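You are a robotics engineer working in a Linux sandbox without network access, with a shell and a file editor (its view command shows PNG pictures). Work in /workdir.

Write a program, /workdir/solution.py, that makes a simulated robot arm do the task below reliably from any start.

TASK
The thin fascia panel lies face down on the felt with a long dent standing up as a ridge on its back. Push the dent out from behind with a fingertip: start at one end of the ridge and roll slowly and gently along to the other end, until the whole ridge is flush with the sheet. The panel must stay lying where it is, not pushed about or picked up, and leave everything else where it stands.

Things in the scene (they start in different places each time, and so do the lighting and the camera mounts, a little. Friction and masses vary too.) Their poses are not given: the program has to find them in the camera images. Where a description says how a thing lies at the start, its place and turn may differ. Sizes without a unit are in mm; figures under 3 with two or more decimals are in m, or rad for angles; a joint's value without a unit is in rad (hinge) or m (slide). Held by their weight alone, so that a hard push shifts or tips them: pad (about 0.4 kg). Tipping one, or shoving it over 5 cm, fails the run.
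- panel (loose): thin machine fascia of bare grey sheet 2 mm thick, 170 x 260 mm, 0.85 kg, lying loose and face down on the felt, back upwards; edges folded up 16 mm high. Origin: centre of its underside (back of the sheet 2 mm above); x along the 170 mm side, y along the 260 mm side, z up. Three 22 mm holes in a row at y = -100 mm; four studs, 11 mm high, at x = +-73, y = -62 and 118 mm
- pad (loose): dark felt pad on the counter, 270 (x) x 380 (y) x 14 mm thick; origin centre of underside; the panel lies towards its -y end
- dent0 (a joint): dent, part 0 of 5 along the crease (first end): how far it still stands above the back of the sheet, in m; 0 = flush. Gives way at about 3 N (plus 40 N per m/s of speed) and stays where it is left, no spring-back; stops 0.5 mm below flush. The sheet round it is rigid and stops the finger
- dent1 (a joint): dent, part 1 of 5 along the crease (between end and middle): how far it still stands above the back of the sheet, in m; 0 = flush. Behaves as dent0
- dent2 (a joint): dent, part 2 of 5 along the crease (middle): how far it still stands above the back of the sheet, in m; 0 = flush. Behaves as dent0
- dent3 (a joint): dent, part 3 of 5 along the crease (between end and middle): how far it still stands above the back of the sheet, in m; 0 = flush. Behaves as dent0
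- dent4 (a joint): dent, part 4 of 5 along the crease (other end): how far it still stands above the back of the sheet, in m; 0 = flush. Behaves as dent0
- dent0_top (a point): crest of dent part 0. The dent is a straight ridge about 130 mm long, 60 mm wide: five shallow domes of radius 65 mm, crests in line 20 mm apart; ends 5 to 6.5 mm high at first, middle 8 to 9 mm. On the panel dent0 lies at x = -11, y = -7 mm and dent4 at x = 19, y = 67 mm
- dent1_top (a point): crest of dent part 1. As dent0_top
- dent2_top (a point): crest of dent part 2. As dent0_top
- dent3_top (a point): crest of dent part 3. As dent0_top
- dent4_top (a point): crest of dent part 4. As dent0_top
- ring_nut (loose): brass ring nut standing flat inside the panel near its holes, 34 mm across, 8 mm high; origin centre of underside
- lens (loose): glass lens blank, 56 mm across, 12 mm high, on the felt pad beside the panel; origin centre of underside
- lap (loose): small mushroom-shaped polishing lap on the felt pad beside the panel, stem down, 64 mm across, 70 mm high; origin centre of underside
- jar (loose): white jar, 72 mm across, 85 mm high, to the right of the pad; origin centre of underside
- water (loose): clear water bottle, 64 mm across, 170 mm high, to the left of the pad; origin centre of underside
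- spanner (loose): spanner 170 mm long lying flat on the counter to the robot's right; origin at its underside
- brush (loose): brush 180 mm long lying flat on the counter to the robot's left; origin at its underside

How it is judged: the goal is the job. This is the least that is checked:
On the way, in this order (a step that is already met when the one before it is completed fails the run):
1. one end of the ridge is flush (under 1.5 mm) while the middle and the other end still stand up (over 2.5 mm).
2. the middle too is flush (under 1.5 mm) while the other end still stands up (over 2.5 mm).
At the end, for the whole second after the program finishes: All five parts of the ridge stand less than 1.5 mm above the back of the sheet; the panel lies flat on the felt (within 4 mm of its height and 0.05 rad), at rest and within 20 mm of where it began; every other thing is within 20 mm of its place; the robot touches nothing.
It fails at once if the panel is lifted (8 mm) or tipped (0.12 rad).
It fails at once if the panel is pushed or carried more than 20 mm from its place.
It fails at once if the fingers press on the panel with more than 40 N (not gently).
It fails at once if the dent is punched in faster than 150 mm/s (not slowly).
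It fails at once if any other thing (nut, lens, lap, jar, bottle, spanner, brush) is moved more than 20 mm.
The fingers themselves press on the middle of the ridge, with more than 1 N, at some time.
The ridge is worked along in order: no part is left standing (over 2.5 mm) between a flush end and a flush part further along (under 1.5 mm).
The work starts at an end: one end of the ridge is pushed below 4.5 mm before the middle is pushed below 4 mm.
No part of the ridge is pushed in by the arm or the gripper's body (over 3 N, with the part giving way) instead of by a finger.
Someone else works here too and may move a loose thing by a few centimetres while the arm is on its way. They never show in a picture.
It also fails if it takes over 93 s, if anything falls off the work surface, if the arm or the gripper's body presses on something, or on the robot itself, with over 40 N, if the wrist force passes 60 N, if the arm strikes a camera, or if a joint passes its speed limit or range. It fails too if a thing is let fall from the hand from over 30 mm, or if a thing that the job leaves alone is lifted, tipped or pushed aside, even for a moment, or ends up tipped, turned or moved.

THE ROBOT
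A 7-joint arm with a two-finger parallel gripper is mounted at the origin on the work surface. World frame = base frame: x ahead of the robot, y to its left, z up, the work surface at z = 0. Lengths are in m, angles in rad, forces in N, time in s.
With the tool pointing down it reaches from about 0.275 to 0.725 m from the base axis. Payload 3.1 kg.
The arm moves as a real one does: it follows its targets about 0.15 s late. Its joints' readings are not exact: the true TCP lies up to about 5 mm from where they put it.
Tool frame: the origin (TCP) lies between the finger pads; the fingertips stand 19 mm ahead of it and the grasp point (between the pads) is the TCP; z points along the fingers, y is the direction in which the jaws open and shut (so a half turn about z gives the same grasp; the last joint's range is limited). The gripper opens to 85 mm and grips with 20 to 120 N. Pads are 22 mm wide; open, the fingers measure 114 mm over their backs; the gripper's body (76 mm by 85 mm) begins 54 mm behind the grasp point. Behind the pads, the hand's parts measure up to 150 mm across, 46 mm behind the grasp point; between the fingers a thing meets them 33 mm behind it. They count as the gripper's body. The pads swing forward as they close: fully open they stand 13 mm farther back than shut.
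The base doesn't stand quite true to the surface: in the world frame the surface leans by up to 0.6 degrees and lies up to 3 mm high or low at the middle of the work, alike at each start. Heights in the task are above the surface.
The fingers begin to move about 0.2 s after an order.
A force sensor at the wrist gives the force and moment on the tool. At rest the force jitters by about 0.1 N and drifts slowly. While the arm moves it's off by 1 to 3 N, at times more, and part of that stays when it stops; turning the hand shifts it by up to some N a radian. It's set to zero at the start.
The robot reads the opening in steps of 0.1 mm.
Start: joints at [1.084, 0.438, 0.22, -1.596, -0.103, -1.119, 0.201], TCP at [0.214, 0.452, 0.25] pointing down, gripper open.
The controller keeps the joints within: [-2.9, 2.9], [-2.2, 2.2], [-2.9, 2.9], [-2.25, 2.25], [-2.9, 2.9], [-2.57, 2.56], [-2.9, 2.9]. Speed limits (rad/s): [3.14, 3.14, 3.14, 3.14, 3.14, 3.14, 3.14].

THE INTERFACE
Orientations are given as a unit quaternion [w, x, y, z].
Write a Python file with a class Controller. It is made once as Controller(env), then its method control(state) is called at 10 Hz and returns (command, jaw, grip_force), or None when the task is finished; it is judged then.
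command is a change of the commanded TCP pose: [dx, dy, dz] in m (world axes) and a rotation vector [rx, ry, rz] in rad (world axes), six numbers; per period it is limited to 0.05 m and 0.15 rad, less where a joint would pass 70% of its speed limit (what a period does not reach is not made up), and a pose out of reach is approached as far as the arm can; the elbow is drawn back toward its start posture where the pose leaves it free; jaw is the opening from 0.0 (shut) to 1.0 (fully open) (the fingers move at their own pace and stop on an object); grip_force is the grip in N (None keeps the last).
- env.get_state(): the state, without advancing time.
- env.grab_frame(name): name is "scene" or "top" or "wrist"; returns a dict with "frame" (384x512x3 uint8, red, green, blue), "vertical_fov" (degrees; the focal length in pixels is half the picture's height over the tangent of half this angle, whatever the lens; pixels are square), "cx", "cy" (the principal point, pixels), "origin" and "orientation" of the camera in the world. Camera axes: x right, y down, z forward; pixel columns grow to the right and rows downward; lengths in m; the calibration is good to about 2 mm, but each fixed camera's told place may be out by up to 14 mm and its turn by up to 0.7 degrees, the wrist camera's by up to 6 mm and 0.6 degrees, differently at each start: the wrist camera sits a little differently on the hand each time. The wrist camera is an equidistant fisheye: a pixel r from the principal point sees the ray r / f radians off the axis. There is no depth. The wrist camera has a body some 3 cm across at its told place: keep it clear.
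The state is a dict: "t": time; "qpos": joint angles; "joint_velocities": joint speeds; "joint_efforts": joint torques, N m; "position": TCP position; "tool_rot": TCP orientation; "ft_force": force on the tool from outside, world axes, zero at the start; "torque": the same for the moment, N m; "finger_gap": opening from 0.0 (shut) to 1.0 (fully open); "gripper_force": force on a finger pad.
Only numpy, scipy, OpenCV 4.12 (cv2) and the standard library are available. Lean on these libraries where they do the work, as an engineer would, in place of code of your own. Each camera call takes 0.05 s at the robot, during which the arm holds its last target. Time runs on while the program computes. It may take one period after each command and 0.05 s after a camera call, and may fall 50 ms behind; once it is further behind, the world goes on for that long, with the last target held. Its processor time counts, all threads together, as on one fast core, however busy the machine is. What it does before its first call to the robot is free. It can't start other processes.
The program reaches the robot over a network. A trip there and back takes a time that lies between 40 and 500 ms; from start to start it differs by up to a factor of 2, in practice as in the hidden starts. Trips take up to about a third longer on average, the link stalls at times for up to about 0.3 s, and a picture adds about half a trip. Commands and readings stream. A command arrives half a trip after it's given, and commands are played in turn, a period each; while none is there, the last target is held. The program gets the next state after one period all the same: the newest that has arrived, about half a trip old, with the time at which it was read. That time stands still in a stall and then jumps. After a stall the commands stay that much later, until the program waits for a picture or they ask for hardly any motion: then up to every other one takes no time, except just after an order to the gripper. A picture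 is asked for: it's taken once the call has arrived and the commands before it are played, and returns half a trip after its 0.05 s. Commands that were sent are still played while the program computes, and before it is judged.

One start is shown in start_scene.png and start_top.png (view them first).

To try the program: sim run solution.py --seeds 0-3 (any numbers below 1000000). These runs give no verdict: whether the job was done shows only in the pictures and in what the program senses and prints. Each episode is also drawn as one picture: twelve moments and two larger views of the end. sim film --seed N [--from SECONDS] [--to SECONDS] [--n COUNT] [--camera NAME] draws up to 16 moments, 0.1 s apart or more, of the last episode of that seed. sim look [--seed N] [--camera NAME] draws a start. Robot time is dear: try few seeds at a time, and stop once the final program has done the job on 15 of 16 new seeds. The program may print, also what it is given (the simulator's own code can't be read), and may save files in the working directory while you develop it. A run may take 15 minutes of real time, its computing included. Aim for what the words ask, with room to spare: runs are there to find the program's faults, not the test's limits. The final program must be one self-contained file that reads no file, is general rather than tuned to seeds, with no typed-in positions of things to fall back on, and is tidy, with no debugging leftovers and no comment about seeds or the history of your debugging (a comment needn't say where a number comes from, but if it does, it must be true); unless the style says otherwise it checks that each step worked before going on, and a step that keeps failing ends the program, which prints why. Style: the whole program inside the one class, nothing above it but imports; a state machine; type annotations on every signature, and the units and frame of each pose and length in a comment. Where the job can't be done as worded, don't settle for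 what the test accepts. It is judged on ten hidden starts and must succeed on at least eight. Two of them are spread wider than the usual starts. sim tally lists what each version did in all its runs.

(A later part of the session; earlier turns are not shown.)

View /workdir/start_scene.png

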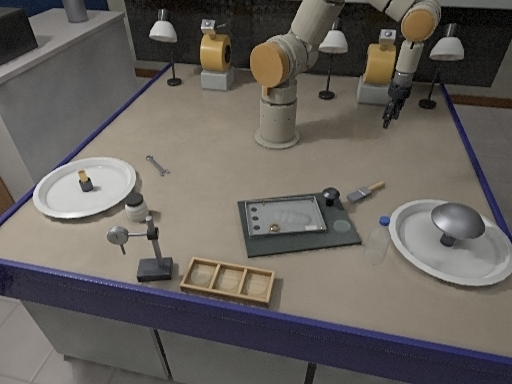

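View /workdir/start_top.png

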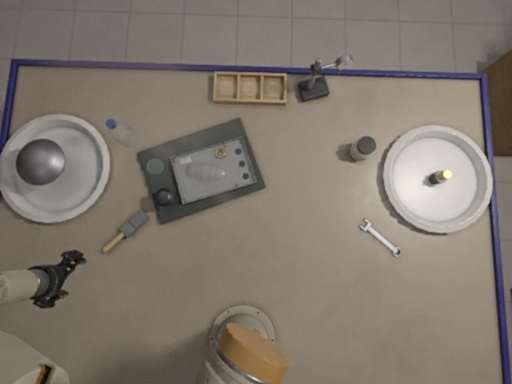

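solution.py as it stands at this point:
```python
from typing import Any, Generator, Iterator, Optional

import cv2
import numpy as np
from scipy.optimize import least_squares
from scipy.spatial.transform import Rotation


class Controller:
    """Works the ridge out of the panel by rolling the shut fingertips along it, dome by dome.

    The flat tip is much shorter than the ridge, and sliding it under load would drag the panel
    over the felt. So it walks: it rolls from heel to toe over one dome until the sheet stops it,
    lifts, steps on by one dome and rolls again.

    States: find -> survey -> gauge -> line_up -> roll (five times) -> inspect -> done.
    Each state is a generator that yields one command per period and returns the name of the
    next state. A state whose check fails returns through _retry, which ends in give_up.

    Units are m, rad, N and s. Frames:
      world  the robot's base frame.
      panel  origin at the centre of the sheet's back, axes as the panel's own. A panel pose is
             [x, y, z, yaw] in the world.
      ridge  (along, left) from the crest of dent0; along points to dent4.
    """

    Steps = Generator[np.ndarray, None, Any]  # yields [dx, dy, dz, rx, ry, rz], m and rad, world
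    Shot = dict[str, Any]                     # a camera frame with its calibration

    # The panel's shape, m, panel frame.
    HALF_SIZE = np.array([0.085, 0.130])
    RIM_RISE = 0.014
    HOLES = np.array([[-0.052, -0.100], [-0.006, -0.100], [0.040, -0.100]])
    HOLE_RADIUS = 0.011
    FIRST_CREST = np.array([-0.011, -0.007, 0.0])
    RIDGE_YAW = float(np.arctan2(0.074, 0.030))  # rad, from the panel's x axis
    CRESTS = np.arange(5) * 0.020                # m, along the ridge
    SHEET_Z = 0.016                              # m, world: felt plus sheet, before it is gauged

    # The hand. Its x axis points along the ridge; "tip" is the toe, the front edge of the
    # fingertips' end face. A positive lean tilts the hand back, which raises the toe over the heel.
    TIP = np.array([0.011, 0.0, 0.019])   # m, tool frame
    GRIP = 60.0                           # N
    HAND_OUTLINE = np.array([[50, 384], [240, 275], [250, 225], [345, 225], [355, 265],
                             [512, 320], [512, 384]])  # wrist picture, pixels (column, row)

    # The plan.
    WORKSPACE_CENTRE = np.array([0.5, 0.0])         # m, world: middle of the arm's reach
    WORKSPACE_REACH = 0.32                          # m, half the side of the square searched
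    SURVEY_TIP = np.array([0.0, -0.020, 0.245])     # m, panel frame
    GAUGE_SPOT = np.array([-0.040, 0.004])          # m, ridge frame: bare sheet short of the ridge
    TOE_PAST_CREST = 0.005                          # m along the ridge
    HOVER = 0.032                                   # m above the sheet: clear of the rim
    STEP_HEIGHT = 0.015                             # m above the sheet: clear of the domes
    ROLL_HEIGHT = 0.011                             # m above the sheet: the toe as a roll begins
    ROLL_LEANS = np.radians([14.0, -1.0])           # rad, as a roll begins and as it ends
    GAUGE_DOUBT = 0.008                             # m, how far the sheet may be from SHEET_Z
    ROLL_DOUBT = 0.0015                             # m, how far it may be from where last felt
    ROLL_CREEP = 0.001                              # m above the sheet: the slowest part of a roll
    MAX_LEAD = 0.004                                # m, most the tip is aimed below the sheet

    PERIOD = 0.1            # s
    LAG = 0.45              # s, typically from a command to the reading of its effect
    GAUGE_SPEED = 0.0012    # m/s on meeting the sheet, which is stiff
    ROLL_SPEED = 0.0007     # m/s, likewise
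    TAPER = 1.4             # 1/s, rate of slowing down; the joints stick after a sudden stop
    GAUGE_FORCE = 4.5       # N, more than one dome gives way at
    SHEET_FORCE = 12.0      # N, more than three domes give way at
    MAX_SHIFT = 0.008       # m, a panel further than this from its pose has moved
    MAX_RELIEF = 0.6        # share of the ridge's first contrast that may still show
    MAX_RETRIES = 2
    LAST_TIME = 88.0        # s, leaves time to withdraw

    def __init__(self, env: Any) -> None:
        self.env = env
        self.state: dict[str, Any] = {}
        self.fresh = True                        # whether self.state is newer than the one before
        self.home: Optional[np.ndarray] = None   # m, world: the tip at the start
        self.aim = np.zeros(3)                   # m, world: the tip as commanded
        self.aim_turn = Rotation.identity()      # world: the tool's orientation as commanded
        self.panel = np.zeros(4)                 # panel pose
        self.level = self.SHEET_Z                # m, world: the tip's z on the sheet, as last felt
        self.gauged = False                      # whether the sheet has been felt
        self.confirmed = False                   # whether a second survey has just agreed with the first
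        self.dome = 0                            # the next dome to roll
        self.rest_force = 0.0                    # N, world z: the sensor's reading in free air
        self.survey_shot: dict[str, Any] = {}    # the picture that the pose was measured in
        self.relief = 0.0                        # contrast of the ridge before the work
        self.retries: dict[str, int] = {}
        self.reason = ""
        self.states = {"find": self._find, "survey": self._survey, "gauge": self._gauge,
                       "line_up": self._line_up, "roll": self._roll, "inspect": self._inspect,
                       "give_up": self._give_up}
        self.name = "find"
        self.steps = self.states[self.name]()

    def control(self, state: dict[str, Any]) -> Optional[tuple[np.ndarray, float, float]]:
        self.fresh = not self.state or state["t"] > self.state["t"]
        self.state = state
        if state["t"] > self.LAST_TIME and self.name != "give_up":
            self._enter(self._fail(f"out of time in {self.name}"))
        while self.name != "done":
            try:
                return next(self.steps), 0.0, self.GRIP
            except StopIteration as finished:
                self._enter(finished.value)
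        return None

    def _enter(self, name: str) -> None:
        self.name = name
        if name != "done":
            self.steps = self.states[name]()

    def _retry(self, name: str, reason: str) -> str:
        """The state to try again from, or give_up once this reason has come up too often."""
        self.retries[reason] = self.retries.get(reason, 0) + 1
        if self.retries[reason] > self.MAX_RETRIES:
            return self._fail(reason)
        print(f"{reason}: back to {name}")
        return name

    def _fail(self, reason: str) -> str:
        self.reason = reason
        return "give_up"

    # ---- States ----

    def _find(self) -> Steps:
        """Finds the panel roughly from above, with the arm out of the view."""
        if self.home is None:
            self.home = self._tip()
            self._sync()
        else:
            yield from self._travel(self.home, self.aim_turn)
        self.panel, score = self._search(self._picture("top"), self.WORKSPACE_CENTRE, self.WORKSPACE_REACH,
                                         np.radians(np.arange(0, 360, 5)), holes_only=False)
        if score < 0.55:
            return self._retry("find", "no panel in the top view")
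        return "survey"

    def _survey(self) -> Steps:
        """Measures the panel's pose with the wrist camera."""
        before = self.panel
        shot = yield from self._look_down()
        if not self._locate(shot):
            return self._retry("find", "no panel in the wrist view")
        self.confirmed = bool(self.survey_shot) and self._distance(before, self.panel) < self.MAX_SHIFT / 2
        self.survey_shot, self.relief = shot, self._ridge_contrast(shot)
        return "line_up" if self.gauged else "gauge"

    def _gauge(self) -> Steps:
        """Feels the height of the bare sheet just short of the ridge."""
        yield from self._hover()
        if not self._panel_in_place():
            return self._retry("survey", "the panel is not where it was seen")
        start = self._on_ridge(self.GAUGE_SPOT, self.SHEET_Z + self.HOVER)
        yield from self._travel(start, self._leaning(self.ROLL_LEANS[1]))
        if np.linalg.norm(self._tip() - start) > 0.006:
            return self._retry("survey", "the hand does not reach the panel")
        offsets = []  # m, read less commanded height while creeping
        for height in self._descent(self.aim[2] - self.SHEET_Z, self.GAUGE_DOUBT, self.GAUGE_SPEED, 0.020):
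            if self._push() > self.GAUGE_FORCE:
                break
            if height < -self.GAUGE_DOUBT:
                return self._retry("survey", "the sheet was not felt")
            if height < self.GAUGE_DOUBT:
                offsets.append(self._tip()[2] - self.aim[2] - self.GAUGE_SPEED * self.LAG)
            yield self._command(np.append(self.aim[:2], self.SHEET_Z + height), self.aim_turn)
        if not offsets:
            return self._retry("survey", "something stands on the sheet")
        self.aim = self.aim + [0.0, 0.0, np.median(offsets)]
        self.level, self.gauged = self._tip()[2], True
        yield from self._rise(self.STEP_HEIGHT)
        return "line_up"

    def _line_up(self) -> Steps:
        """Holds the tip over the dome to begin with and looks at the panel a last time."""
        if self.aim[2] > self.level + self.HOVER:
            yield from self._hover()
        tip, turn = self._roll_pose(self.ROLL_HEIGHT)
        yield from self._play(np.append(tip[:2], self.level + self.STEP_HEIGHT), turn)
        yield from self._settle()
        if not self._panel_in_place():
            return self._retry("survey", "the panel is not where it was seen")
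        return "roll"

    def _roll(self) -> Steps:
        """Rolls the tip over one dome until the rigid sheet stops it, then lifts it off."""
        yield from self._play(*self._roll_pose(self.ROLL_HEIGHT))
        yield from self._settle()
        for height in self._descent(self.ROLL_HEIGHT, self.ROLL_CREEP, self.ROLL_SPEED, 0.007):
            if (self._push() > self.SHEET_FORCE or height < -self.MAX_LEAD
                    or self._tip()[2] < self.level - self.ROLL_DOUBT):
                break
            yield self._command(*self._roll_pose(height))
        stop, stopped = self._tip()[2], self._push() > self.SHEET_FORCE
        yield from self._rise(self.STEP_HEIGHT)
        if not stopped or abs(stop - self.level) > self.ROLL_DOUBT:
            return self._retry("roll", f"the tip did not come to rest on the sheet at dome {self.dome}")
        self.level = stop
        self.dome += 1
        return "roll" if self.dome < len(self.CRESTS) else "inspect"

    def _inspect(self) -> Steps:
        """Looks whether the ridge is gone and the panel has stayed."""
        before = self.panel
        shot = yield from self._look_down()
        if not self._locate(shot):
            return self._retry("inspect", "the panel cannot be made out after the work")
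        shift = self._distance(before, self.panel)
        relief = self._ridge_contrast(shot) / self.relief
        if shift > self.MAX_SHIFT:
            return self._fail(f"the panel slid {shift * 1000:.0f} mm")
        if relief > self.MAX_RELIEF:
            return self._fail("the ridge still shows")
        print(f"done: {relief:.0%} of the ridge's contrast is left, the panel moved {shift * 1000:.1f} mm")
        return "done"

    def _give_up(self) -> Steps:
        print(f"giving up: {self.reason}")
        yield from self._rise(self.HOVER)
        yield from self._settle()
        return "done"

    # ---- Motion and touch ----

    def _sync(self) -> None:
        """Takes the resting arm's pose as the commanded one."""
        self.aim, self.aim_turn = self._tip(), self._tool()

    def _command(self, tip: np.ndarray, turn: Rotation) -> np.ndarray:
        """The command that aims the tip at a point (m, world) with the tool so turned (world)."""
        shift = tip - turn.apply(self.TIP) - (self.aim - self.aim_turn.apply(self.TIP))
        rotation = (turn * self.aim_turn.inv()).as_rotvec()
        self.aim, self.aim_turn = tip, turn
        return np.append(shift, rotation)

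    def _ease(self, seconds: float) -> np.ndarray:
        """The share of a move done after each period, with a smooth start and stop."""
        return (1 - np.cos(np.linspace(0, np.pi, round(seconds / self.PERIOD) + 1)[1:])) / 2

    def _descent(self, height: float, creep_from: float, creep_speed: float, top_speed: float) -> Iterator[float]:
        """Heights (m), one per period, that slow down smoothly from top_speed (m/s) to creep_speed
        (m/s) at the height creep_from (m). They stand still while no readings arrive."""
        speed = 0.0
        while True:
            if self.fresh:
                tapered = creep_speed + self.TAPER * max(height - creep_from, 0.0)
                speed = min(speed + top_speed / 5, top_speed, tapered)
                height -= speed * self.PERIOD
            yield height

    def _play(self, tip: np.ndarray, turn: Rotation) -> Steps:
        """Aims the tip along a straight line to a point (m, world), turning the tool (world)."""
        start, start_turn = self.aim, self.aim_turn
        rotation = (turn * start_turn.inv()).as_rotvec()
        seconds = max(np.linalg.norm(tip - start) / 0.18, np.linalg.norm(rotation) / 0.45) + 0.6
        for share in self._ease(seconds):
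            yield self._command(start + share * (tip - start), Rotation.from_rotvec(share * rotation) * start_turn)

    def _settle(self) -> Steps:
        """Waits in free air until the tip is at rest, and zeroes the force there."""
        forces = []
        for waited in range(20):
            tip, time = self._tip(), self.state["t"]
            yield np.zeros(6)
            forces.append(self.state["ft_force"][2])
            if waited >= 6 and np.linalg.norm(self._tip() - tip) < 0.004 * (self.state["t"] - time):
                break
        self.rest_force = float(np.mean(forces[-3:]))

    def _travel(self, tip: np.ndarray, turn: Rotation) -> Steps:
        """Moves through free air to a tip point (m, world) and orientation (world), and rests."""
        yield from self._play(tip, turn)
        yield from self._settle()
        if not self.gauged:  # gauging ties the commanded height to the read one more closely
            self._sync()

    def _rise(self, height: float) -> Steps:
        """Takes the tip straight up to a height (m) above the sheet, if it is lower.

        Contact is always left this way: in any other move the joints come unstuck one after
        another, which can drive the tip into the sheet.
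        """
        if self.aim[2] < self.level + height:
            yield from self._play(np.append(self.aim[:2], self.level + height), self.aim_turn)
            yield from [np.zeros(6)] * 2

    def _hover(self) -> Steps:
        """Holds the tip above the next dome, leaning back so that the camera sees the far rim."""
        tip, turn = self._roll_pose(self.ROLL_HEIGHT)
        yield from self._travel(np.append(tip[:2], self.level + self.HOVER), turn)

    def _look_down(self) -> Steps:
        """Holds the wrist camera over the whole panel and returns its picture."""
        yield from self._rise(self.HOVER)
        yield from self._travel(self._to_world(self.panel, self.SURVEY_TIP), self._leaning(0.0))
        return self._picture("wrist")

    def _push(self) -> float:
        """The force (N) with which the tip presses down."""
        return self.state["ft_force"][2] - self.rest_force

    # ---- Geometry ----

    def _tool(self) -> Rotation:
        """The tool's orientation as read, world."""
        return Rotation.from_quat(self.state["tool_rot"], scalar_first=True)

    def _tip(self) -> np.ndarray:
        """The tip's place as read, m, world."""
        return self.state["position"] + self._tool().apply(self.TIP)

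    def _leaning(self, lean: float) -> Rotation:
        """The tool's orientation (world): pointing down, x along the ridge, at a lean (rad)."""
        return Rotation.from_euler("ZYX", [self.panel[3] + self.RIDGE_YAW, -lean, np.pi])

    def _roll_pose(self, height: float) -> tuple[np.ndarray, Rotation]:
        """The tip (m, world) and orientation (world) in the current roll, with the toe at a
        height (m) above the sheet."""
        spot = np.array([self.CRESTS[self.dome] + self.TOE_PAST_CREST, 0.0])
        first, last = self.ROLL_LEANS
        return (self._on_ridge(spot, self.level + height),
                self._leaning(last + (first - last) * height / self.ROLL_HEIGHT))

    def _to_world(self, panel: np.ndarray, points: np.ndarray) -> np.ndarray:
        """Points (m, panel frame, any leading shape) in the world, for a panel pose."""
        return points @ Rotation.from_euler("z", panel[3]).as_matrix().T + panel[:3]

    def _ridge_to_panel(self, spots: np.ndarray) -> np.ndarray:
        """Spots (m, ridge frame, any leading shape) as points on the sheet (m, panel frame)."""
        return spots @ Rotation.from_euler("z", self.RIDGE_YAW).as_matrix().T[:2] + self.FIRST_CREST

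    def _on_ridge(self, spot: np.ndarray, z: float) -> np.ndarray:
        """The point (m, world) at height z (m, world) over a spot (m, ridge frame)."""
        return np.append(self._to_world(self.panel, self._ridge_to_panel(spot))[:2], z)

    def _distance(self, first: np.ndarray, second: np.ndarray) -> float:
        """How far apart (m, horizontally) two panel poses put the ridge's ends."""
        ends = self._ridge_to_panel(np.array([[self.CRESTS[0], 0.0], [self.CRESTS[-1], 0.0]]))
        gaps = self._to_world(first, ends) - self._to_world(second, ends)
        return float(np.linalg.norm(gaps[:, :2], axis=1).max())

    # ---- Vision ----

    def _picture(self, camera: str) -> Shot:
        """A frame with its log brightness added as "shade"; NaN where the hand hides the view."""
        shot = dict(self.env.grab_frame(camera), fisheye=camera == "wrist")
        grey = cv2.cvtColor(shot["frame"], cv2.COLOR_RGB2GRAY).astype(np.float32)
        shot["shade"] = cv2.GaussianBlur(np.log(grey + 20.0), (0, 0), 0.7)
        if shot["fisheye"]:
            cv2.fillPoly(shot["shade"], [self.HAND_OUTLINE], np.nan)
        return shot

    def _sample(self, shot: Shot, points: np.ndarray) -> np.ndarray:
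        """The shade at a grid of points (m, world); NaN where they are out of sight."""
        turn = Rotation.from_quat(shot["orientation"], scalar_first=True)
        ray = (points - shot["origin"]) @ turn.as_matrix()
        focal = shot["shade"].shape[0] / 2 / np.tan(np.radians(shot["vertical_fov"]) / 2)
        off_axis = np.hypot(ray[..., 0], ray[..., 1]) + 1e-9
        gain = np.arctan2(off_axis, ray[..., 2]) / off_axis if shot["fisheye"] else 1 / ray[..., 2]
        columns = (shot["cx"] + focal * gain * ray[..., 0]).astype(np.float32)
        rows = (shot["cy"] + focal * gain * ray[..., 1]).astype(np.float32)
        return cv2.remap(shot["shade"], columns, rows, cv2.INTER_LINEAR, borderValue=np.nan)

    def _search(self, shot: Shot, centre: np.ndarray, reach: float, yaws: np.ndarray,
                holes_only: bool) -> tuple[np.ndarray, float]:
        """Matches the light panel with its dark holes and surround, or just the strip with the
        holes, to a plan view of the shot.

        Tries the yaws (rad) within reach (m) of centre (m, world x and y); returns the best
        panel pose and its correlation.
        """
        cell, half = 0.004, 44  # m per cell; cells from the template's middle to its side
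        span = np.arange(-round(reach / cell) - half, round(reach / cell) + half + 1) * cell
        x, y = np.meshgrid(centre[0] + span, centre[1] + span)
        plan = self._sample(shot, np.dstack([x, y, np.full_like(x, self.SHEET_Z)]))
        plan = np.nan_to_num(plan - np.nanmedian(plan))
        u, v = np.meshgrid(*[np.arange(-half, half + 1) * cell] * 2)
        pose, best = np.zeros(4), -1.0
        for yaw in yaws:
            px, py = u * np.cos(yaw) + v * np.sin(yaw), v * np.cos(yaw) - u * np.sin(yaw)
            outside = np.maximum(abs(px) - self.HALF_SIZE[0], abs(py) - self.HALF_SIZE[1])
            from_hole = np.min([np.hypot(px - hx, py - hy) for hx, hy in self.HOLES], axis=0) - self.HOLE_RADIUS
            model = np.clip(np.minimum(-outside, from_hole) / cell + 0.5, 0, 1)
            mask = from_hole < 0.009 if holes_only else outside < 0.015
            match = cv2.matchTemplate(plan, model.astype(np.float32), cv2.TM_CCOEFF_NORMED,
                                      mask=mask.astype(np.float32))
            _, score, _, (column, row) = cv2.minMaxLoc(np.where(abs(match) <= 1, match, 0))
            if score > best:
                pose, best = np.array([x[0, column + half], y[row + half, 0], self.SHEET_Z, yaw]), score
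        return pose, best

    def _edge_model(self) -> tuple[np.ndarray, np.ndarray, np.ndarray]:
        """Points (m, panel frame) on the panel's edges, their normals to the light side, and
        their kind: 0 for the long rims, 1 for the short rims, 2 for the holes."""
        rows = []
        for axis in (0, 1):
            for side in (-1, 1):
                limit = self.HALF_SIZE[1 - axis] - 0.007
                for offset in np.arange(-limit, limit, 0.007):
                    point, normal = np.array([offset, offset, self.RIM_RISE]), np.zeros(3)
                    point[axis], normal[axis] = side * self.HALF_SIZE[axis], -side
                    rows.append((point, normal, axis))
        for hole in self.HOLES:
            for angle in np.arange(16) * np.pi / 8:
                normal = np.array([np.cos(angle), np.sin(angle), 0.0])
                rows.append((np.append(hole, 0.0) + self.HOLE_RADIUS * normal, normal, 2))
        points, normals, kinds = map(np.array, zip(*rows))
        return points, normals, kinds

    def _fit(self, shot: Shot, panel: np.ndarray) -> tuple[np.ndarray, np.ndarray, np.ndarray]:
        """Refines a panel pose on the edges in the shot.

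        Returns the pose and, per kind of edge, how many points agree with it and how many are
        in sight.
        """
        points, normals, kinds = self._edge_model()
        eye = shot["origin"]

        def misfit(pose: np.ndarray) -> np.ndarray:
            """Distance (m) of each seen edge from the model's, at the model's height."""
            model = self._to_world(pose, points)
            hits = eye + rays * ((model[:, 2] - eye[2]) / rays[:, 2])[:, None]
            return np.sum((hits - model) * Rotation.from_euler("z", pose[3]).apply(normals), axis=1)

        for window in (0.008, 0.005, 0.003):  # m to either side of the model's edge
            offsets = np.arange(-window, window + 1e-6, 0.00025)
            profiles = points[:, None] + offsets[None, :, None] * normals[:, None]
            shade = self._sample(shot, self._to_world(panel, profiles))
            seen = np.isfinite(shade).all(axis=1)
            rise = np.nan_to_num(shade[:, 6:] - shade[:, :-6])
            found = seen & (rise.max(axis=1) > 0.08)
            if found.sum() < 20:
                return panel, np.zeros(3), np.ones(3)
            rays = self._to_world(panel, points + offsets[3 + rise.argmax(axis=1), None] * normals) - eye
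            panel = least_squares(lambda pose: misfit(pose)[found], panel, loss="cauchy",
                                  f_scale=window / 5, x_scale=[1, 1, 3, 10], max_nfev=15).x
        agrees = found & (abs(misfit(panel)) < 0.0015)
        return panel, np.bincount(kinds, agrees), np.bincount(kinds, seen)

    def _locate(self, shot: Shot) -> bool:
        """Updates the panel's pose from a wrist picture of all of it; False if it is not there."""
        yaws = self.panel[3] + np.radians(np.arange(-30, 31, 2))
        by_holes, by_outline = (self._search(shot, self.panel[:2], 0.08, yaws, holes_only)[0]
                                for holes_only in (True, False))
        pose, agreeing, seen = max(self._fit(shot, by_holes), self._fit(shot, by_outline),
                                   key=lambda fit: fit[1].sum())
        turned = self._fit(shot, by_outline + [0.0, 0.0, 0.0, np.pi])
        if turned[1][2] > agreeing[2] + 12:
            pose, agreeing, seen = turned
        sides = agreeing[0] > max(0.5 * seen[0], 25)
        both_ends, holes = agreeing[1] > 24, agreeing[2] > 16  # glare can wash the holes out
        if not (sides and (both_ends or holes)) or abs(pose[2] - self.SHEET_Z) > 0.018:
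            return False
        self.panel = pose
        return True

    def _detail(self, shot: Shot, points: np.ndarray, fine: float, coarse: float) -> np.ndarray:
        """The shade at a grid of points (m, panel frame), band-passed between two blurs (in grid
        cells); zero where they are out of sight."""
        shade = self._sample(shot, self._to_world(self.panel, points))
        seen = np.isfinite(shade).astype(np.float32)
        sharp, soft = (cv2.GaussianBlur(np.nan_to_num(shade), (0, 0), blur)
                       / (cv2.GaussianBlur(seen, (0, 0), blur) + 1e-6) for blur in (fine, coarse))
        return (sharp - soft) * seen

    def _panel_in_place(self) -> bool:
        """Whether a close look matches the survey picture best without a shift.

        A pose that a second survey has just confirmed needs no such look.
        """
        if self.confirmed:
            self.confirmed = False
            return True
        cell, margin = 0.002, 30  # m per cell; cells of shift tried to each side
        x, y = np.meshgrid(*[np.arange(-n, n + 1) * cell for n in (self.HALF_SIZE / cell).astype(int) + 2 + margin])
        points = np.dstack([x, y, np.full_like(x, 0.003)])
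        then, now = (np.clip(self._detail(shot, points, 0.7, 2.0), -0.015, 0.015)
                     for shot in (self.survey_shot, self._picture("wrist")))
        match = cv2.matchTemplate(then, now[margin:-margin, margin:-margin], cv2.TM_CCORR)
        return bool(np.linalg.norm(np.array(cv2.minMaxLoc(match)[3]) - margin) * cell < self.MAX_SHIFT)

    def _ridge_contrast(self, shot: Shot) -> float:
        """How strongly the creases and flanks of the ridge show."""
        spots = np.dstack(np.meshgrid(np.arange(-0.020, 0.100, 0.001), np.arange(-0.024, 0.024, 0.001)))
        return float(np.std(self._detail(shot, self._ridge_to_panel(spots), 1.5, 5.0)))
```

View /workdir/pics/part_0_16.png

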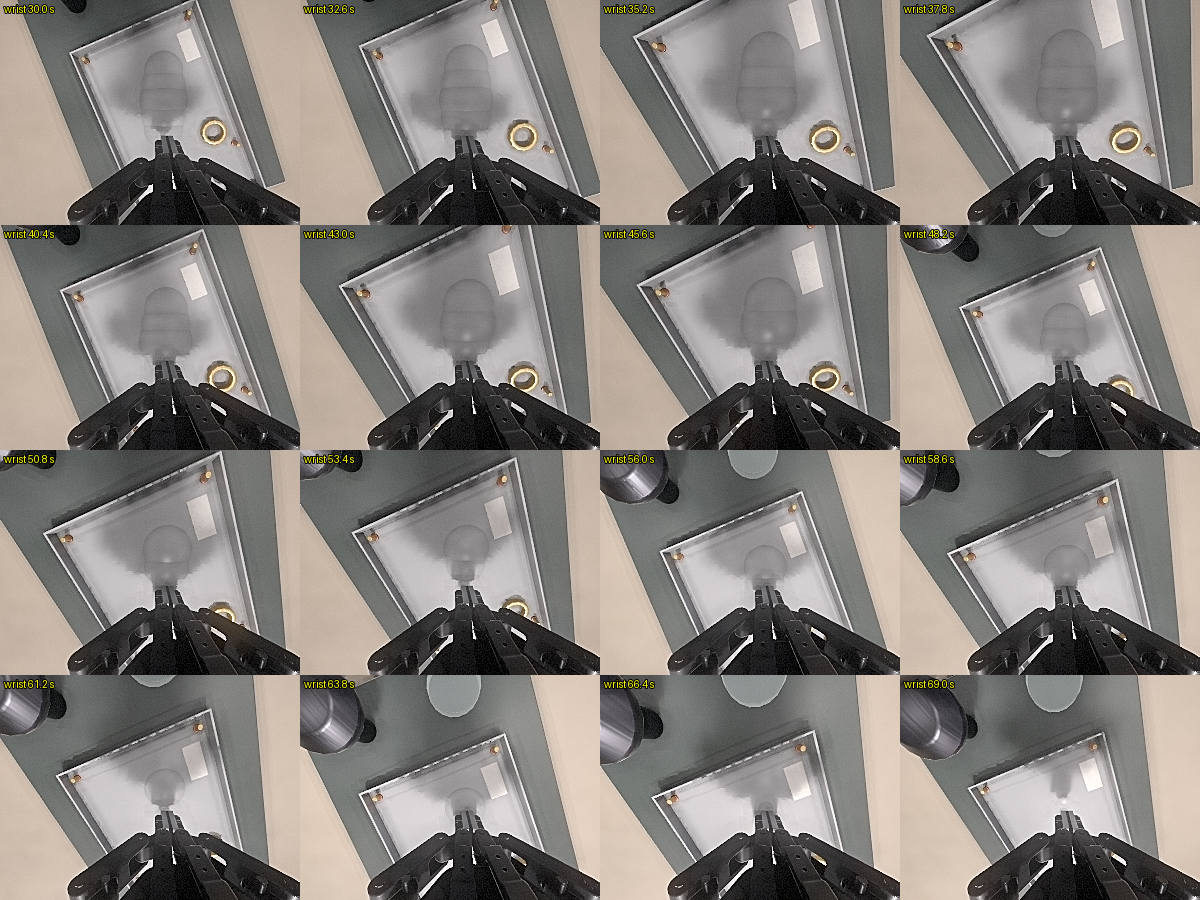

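```bash
cd /workdir; python3 - <<'E'
import re
s=open('solution.py').read()
def rep(a,b):
    global s
    assert s.count(a)==1,a
    s=s.replace(a,b)
s=re.sub(r'self\.state\b','self.reading',s); s=re.sub(r'self\.name\b','self.state',s)
rep('''        if not stopped or abs(stop''','''        if not stopped:
            self.level = min(self.level, stop)  # the sheet lies at least this low
        if not stopped or abs(stop''')
rep("MAX_RETRIES = 2","MAX_RETRIES = 3")
rep('''        self.reading: dict[str, Any] = {}
        self.fresh = True                        # whether self.reading is newer than the one before''','''        self.reading: dict[str, Any] = {}        # the robot's latest state
        self.fresh = True                        # whether it is newer than the one before''')
rep('''next state. A state whose check fails returns through _retry, which ends in give_up.''','''next state. A failed check goes through _retry; one that keeps failing ends in give_up.''')
rep('''        x, y = np.meshgrid(*[np.arange(-n, n + 1) * cell for n in (self.HALF_SIZE / cell).astype(int) + 2 + margin])
        points = np.dstack([x, y, np.full_like(x, 0.003)])
''','''        extent = (self.HALF_SIZE / cell).astype(int) + 2 + margin
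        x, y = np.meshgrid(*[np.arange(-n, n + 1) * cell for n in extent])
        points = np.dstack([x, y, np.full_like(x, 0.003)])  # m, panel frame: between sheet and crests
''')
rep('''creep_speed: float, top_speed: float) -> Iterator[float]:''','''creep_speed: float,
                 top_speed: float) -> Iterator[float]:''')
rep('''            yield self._command(start + share * (tip - start), Rotation.from_rotvec(share * rotation) * start_turn)''','''            yield self._command(start + share * (tip - start),
                                Rotation.from_rotvec(share * rotation) * start_turn)''')
rep('''self._search(self._picture("top"), self.WORKSPACE_CENTRE''','''self._search(self._picture("top"), self.WORKSPACE_CENTRE''')
rep('''        rim_share''','') if False else None
rep("    TOE_PAST_CREST = 0.005                          # m along the ridge","    TOE_PAST_CREST = 0.005                          # m along the ridge, in each roll")
open('solution.py','w').write(s)
E
sim run solution.py --seeds 100-103
```

```text
seed 100: ran (69.99 s, 0.72 s of it while the program computed)
  peaks (forces smoothed over 0.04 s; joint_speed as a share of its limit): {'wrist_N': 17.35, 'joint_speed': 0.22}
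  printed:
    done: 15% of the ridge's contrast is left, the panel moved 0.3 mm
seed 101: ran (68.26 s, 0.78 s of it while the program computed)
  peaks (forces smoothed over 0.04 s; joint_speed as a share of its limit): {'wrist_N': 17.77, 'joint_speed': 0.21}
  printed:
    done: 22% of the ridge's contrast is left, the panel moved 0.1 mm
seed 102: ran (70.99 s, 0.61 s of it while the program computed)
  peaks (forces smoothed over 0.04 s; joint_speed as a share of its limit): {'wrist_N': 19.24, 'joint_speed': 0.23}
  printed:
    done: 11% of the ridge's contrast is left, the panel moved 0.5 mm
seed 103: ran (68.55 s, 0.69 s of it while the program computed)
  peaks (forces smoothed over 0.04 s; joint_speed as a share of its limit): {'wrist_N': 16.25, 'joint_speed': 0.21}
  printed:
    done: 34% of the ridge's contrast is left, the panel moved 0.5 mm
seed 100 drawn, picture: /workdir/pics/film_25_100.png
seed 101 drawn, picture: /workdir/pics/film_25_101.png
seed 102 drawn, picture: /workdir/pics/film_25_102.png
seed 103 drawn, picture: /workdir/pics/film_25_103.png
4 run
```

View /workdir/pics/film_25_103.png

```bash
cd /workdir; sim run solution.py --seeds 104-109
```

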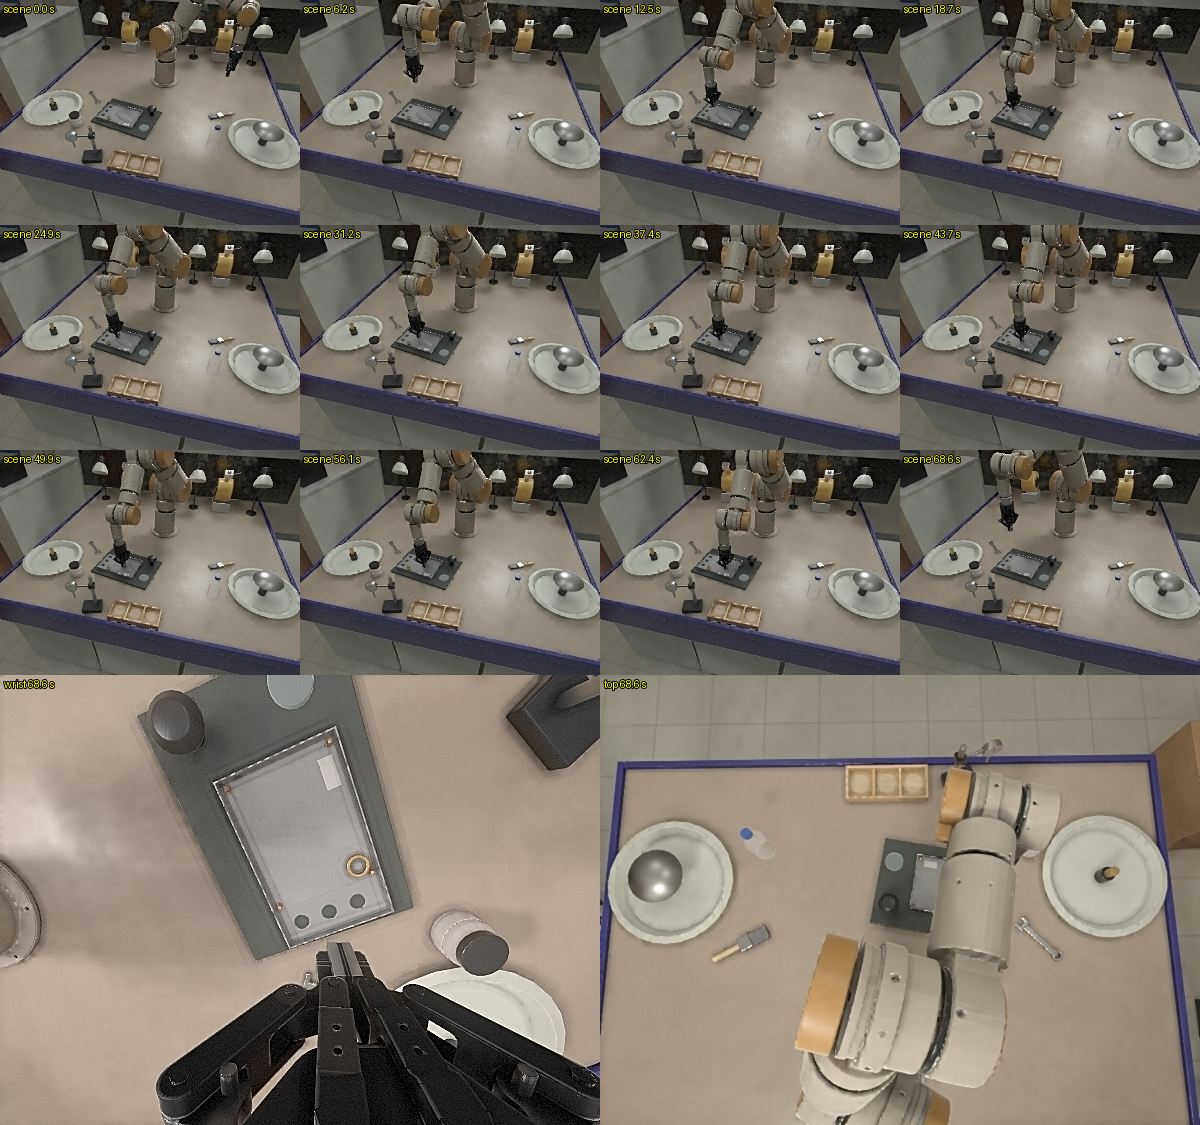

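```text
seed 104: ran (72.12 s, 0.7 s of it while the program computed)
  peaks (forces smoothed over 0.04 s; joint_speed as a share of its limit): {'wrist_N': 15.73, 'joint_speed': 0.2}
  printed:
    done: 17% of the ridge's contrast is left, the panel moved 0.2 mm
seed 105: ran (70.01 s, 0.72 s of it while the program computed)
  peaks (forces smoothed over 0.04 s; joint_speed as a share of its limit): {'wrist_N': 16.56, 'joint_speed': 0.25}
  printed:
    done: 13% of the ridge's contrast is left, the panel moved 0.4 mm
seed 106: ran (70.62 s, 0.72 s of it while the program computed)
  peaks (forces smoothed over 0.04 s; joint_speed as a share of its limit): {'wrist_N': 16.7, 'joint_speed': 0.21}
  printed:
    done: 15% of the ridge's contrast is left, the panel moved 0.0 mm
seed 107: ran (70.74 s, 0.78 s of it while the program computed)
  peaks (forces smoothed over 0.04 s; joint_speed as a share of its limit): {'wrist_N': 15.92, 'joint_speed': 0.24}
  printed:
    done: 13% of the ridge's contrast is left, the panel moved 0.1 mm
seed 108: ran (70.8 s, 0.9 s of it while the program computed)
  peaks (forces smoothed over 0.04 s; joint_speed as a share of its limit): {'wrist_N': 17.63, 'joint_speed': 0.23}
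  printed:
    done: 17% of the ridge's contrast is left, the panel moved 0.1 mm
seed 109: ran (69.62 s, 1.01 s of it while the program computed)
  peaks (forces smoothed over 0.04 s; joint_speed as a share of its limit): {'wrist_N': 16.95, 'joint_speed': 0.22}
  printed:
    done: 30% of the ridge's contrast is left, the panel moved 0.3 mm
seed 104 drawn, picture: /workdir/pics/film_31_104.png
seed 105 drawn, picture: /workdir/pics/film_31_105.png
seed 106 drawn, picture: /workdir/pics/film_31_106.png
seed 107 drawn, picture: /workdir/pics/film_31_107.png
seed 108 drawn, picture: /workdir/pics/film_31_108.png
seed 109 drawn, picture: /workdir/pics/film_31_109.png
6 run
```

```bash
cd /workdir; sim run solution.py --seeds 110-115; python3 -c "
import cv2,numpy as np,glob
im=[cv2.imread(glob.glob(f'pics/film_*_{s}.png')[0])[675:1005,130:470] for s in range(100,116)]
im=[cv2.resize(i,None,fx=1.4,fy=1.4,interpolation=cv2.INTER_CUBIC) for i in im]
cv2.imwrite('m.png',np.vstack([np.hstack(im[i:i+4]) for i in range(0,16,4)]))"; sim tally
```

View /workdir/m.png

```text
seed 110: ran (71.7 s, 0.92 s of it while the program computed)
  peaks (forces smoothed over 0.04 s; joint_speed as a share of its limit): {'wrist_N': 16.23, 'joint_speed': 0.19}
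  printed:
    done: 14% of the ridge's contrast is left, the panel moved 0.1 mm
seed 111: ran (68.91 s, 0.68 s of it while the program computed)
  peaks (forces smoothed over 0.04 s; joint_speed as a share of its limit): {'wrist_N': 15.37, 'joint_speed': 0.2}
  printed:
    done: 18% of the ridge's contrast is left, the panel moved 0.2 mm
seed 112: ran (73.47 s, 0.75 s of it while the program computed)
  peaks (forces smoothed over 0.04 s; joint_speed as a share of its limit): {'wrist_N': 17.02, 'joint_speed': 0.22}
  printed:
    done: 18% of the ridge's contrast is left, the panel moved 0.2 mm
seed 113: ran (69.46 s, 0.6 s of it while the program computed)
  peaks (forces smoothed over 0.04 s; joint_speed as a share of its limit): {'wrist_N': 16.37, 'joint_speed': 0.19}
  printed:
    done: 18% of the ridge's contrast is left, the panel moved 0.2 mm
seed 114: ran (70.86 s, 0.82 s of it while the program computed)
  peaks (forces smoothed over 0.04 s; joint_speed as a share of its limit): {'wrist_N': 16.96, 'joint_speed': 0.19}
  printed:
    done: 13% of the ridge's contrast is left, the panel moved 0.0 mm
seed 115: ran (70.78 s, 0.8 s of it while the program computed)
  peaks (forces smoothed over 0.04 s; joint_speed as a share of its limit): {'wrist_N': 16.15, 'joint_speed': 0.26}
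  printed:
    done: 15% of the ridge's contrast is left, the panel moved 0.1 mm
seed 110 drawn, picture: /workdir/pics/film_37_110.png
seed 111 drawn, picture: /workdir/pics/film_37_111.png
seed 112 drawn, picture: /workdir/pics/film_37_112.png
seed 113 drawn, picture: /workdir/pics/film_37_113.png
seed 114 drawn, picture: /workdir/pics/film_37_114.png
seed 115 drawn, picture: /workdir/pics/film_37_115.png
6 run
version 1, probe0.py: 1 runs, on seeds 1; peak wrist force 0 N, highest fall 0 mm, largest shift of a thing to be left alone 0 mm
version 2, probe1.py: 3 runs, on seeds 1-3; peak wrist force 23 N, highest fall 0 mm, largest shift of a thing to be left alone 0 mm
version 3, exp1.py: 1 runs, on seeds 2; peak wrist force 22 N, highest fall 0 mm, largest shift of a thing to be left alone 0 mm
version 4, dev.py: 3 runs, on seeds 10-12; peak wrist force 34 N, highest fall 0 mm, largest shift of a thing to be left alone 22 mm
version 5, dev.py: 3 runs, on seeds 10-12; peak wrist force 16 N, highest fall 0 mm, largest shift of a thing to be left alone 37 mm
version 6, dev.py: 1 runs, on seeds 11; peak wrist force 54 N, highest fall 0 mm, largest shift of a thing to be left alone 0 mm
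version 7, dev.py: 3 runs, on seeds 11,13-14; peak wrist force 16 N, highest fall 0 mm, largest shift of a thing to be left alone 0 mm
version 8, dev.py: 4 runs, on seeds 14-17; peak wrist force 17 N, highest fall 0 mm, largest shift of a thing to be left alone 0 mm
version 9, inj.py: 2 runs, on seeds 14,16; peak wrist force 17 N, highest fall 0 mm, largest shift of a thing to be left alone 0 mm
version 10, solution.py as it stands: 16 runs, on seeds 100-115; peak wrist force 19 N, highest fall 0 mm, largest shift of a thing to be left alone 0 mm
```

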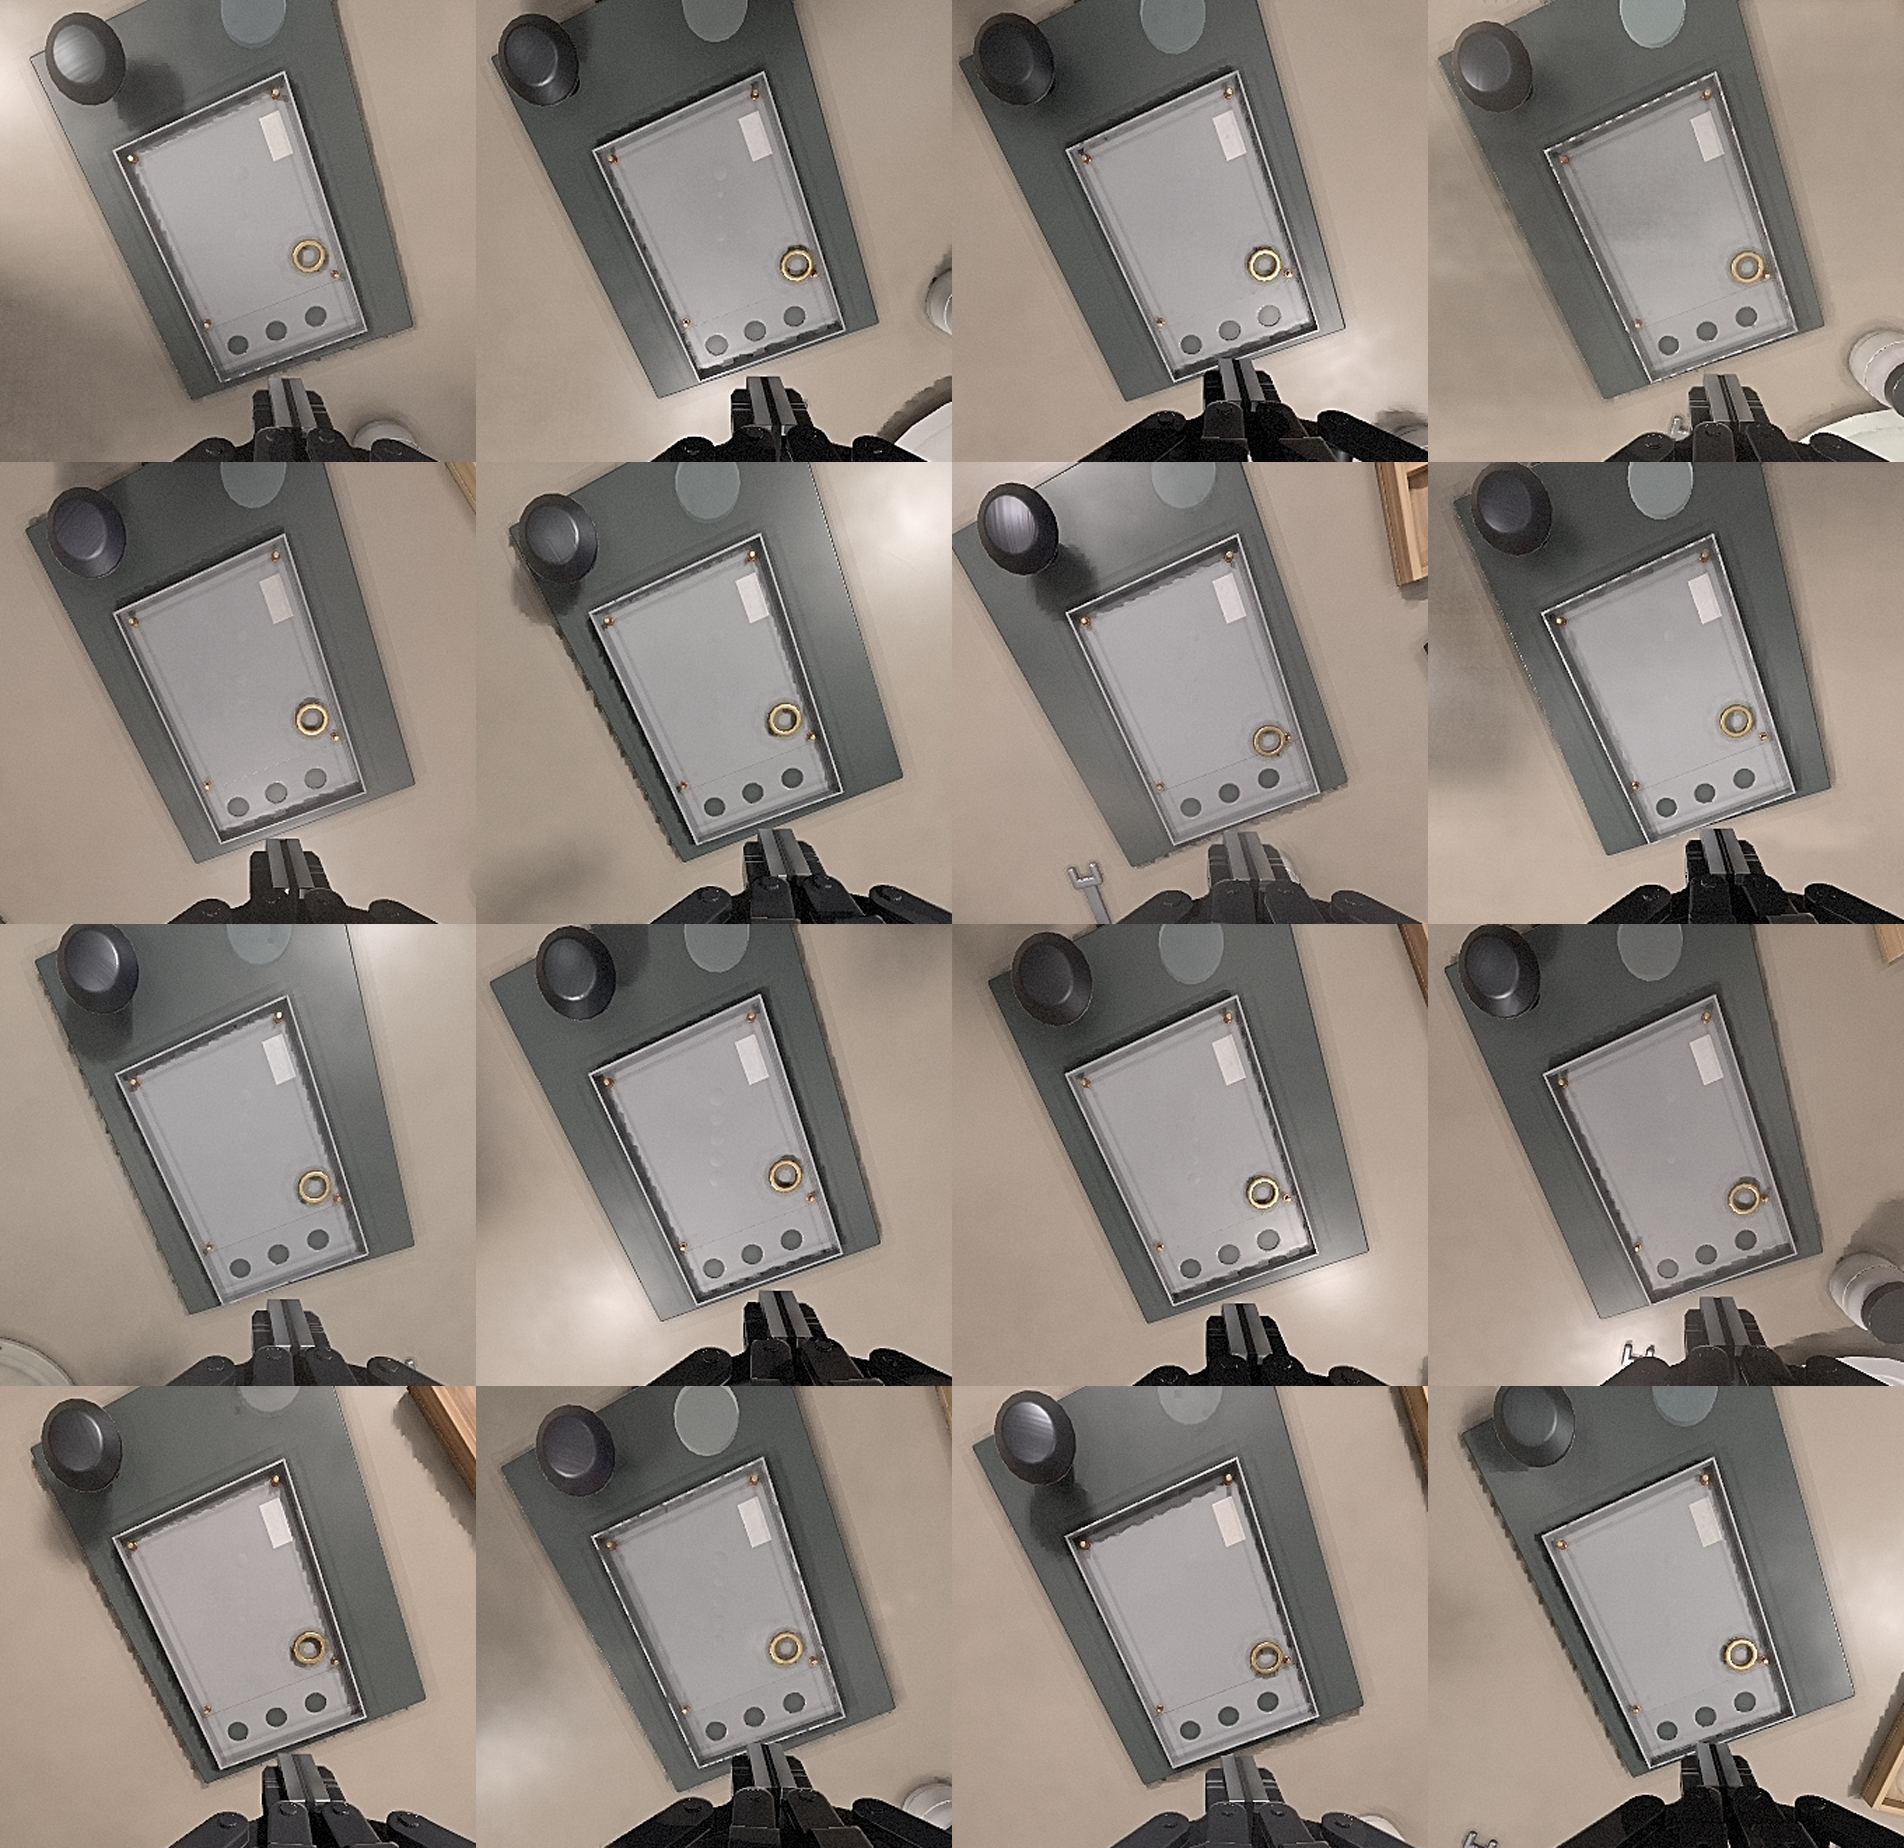

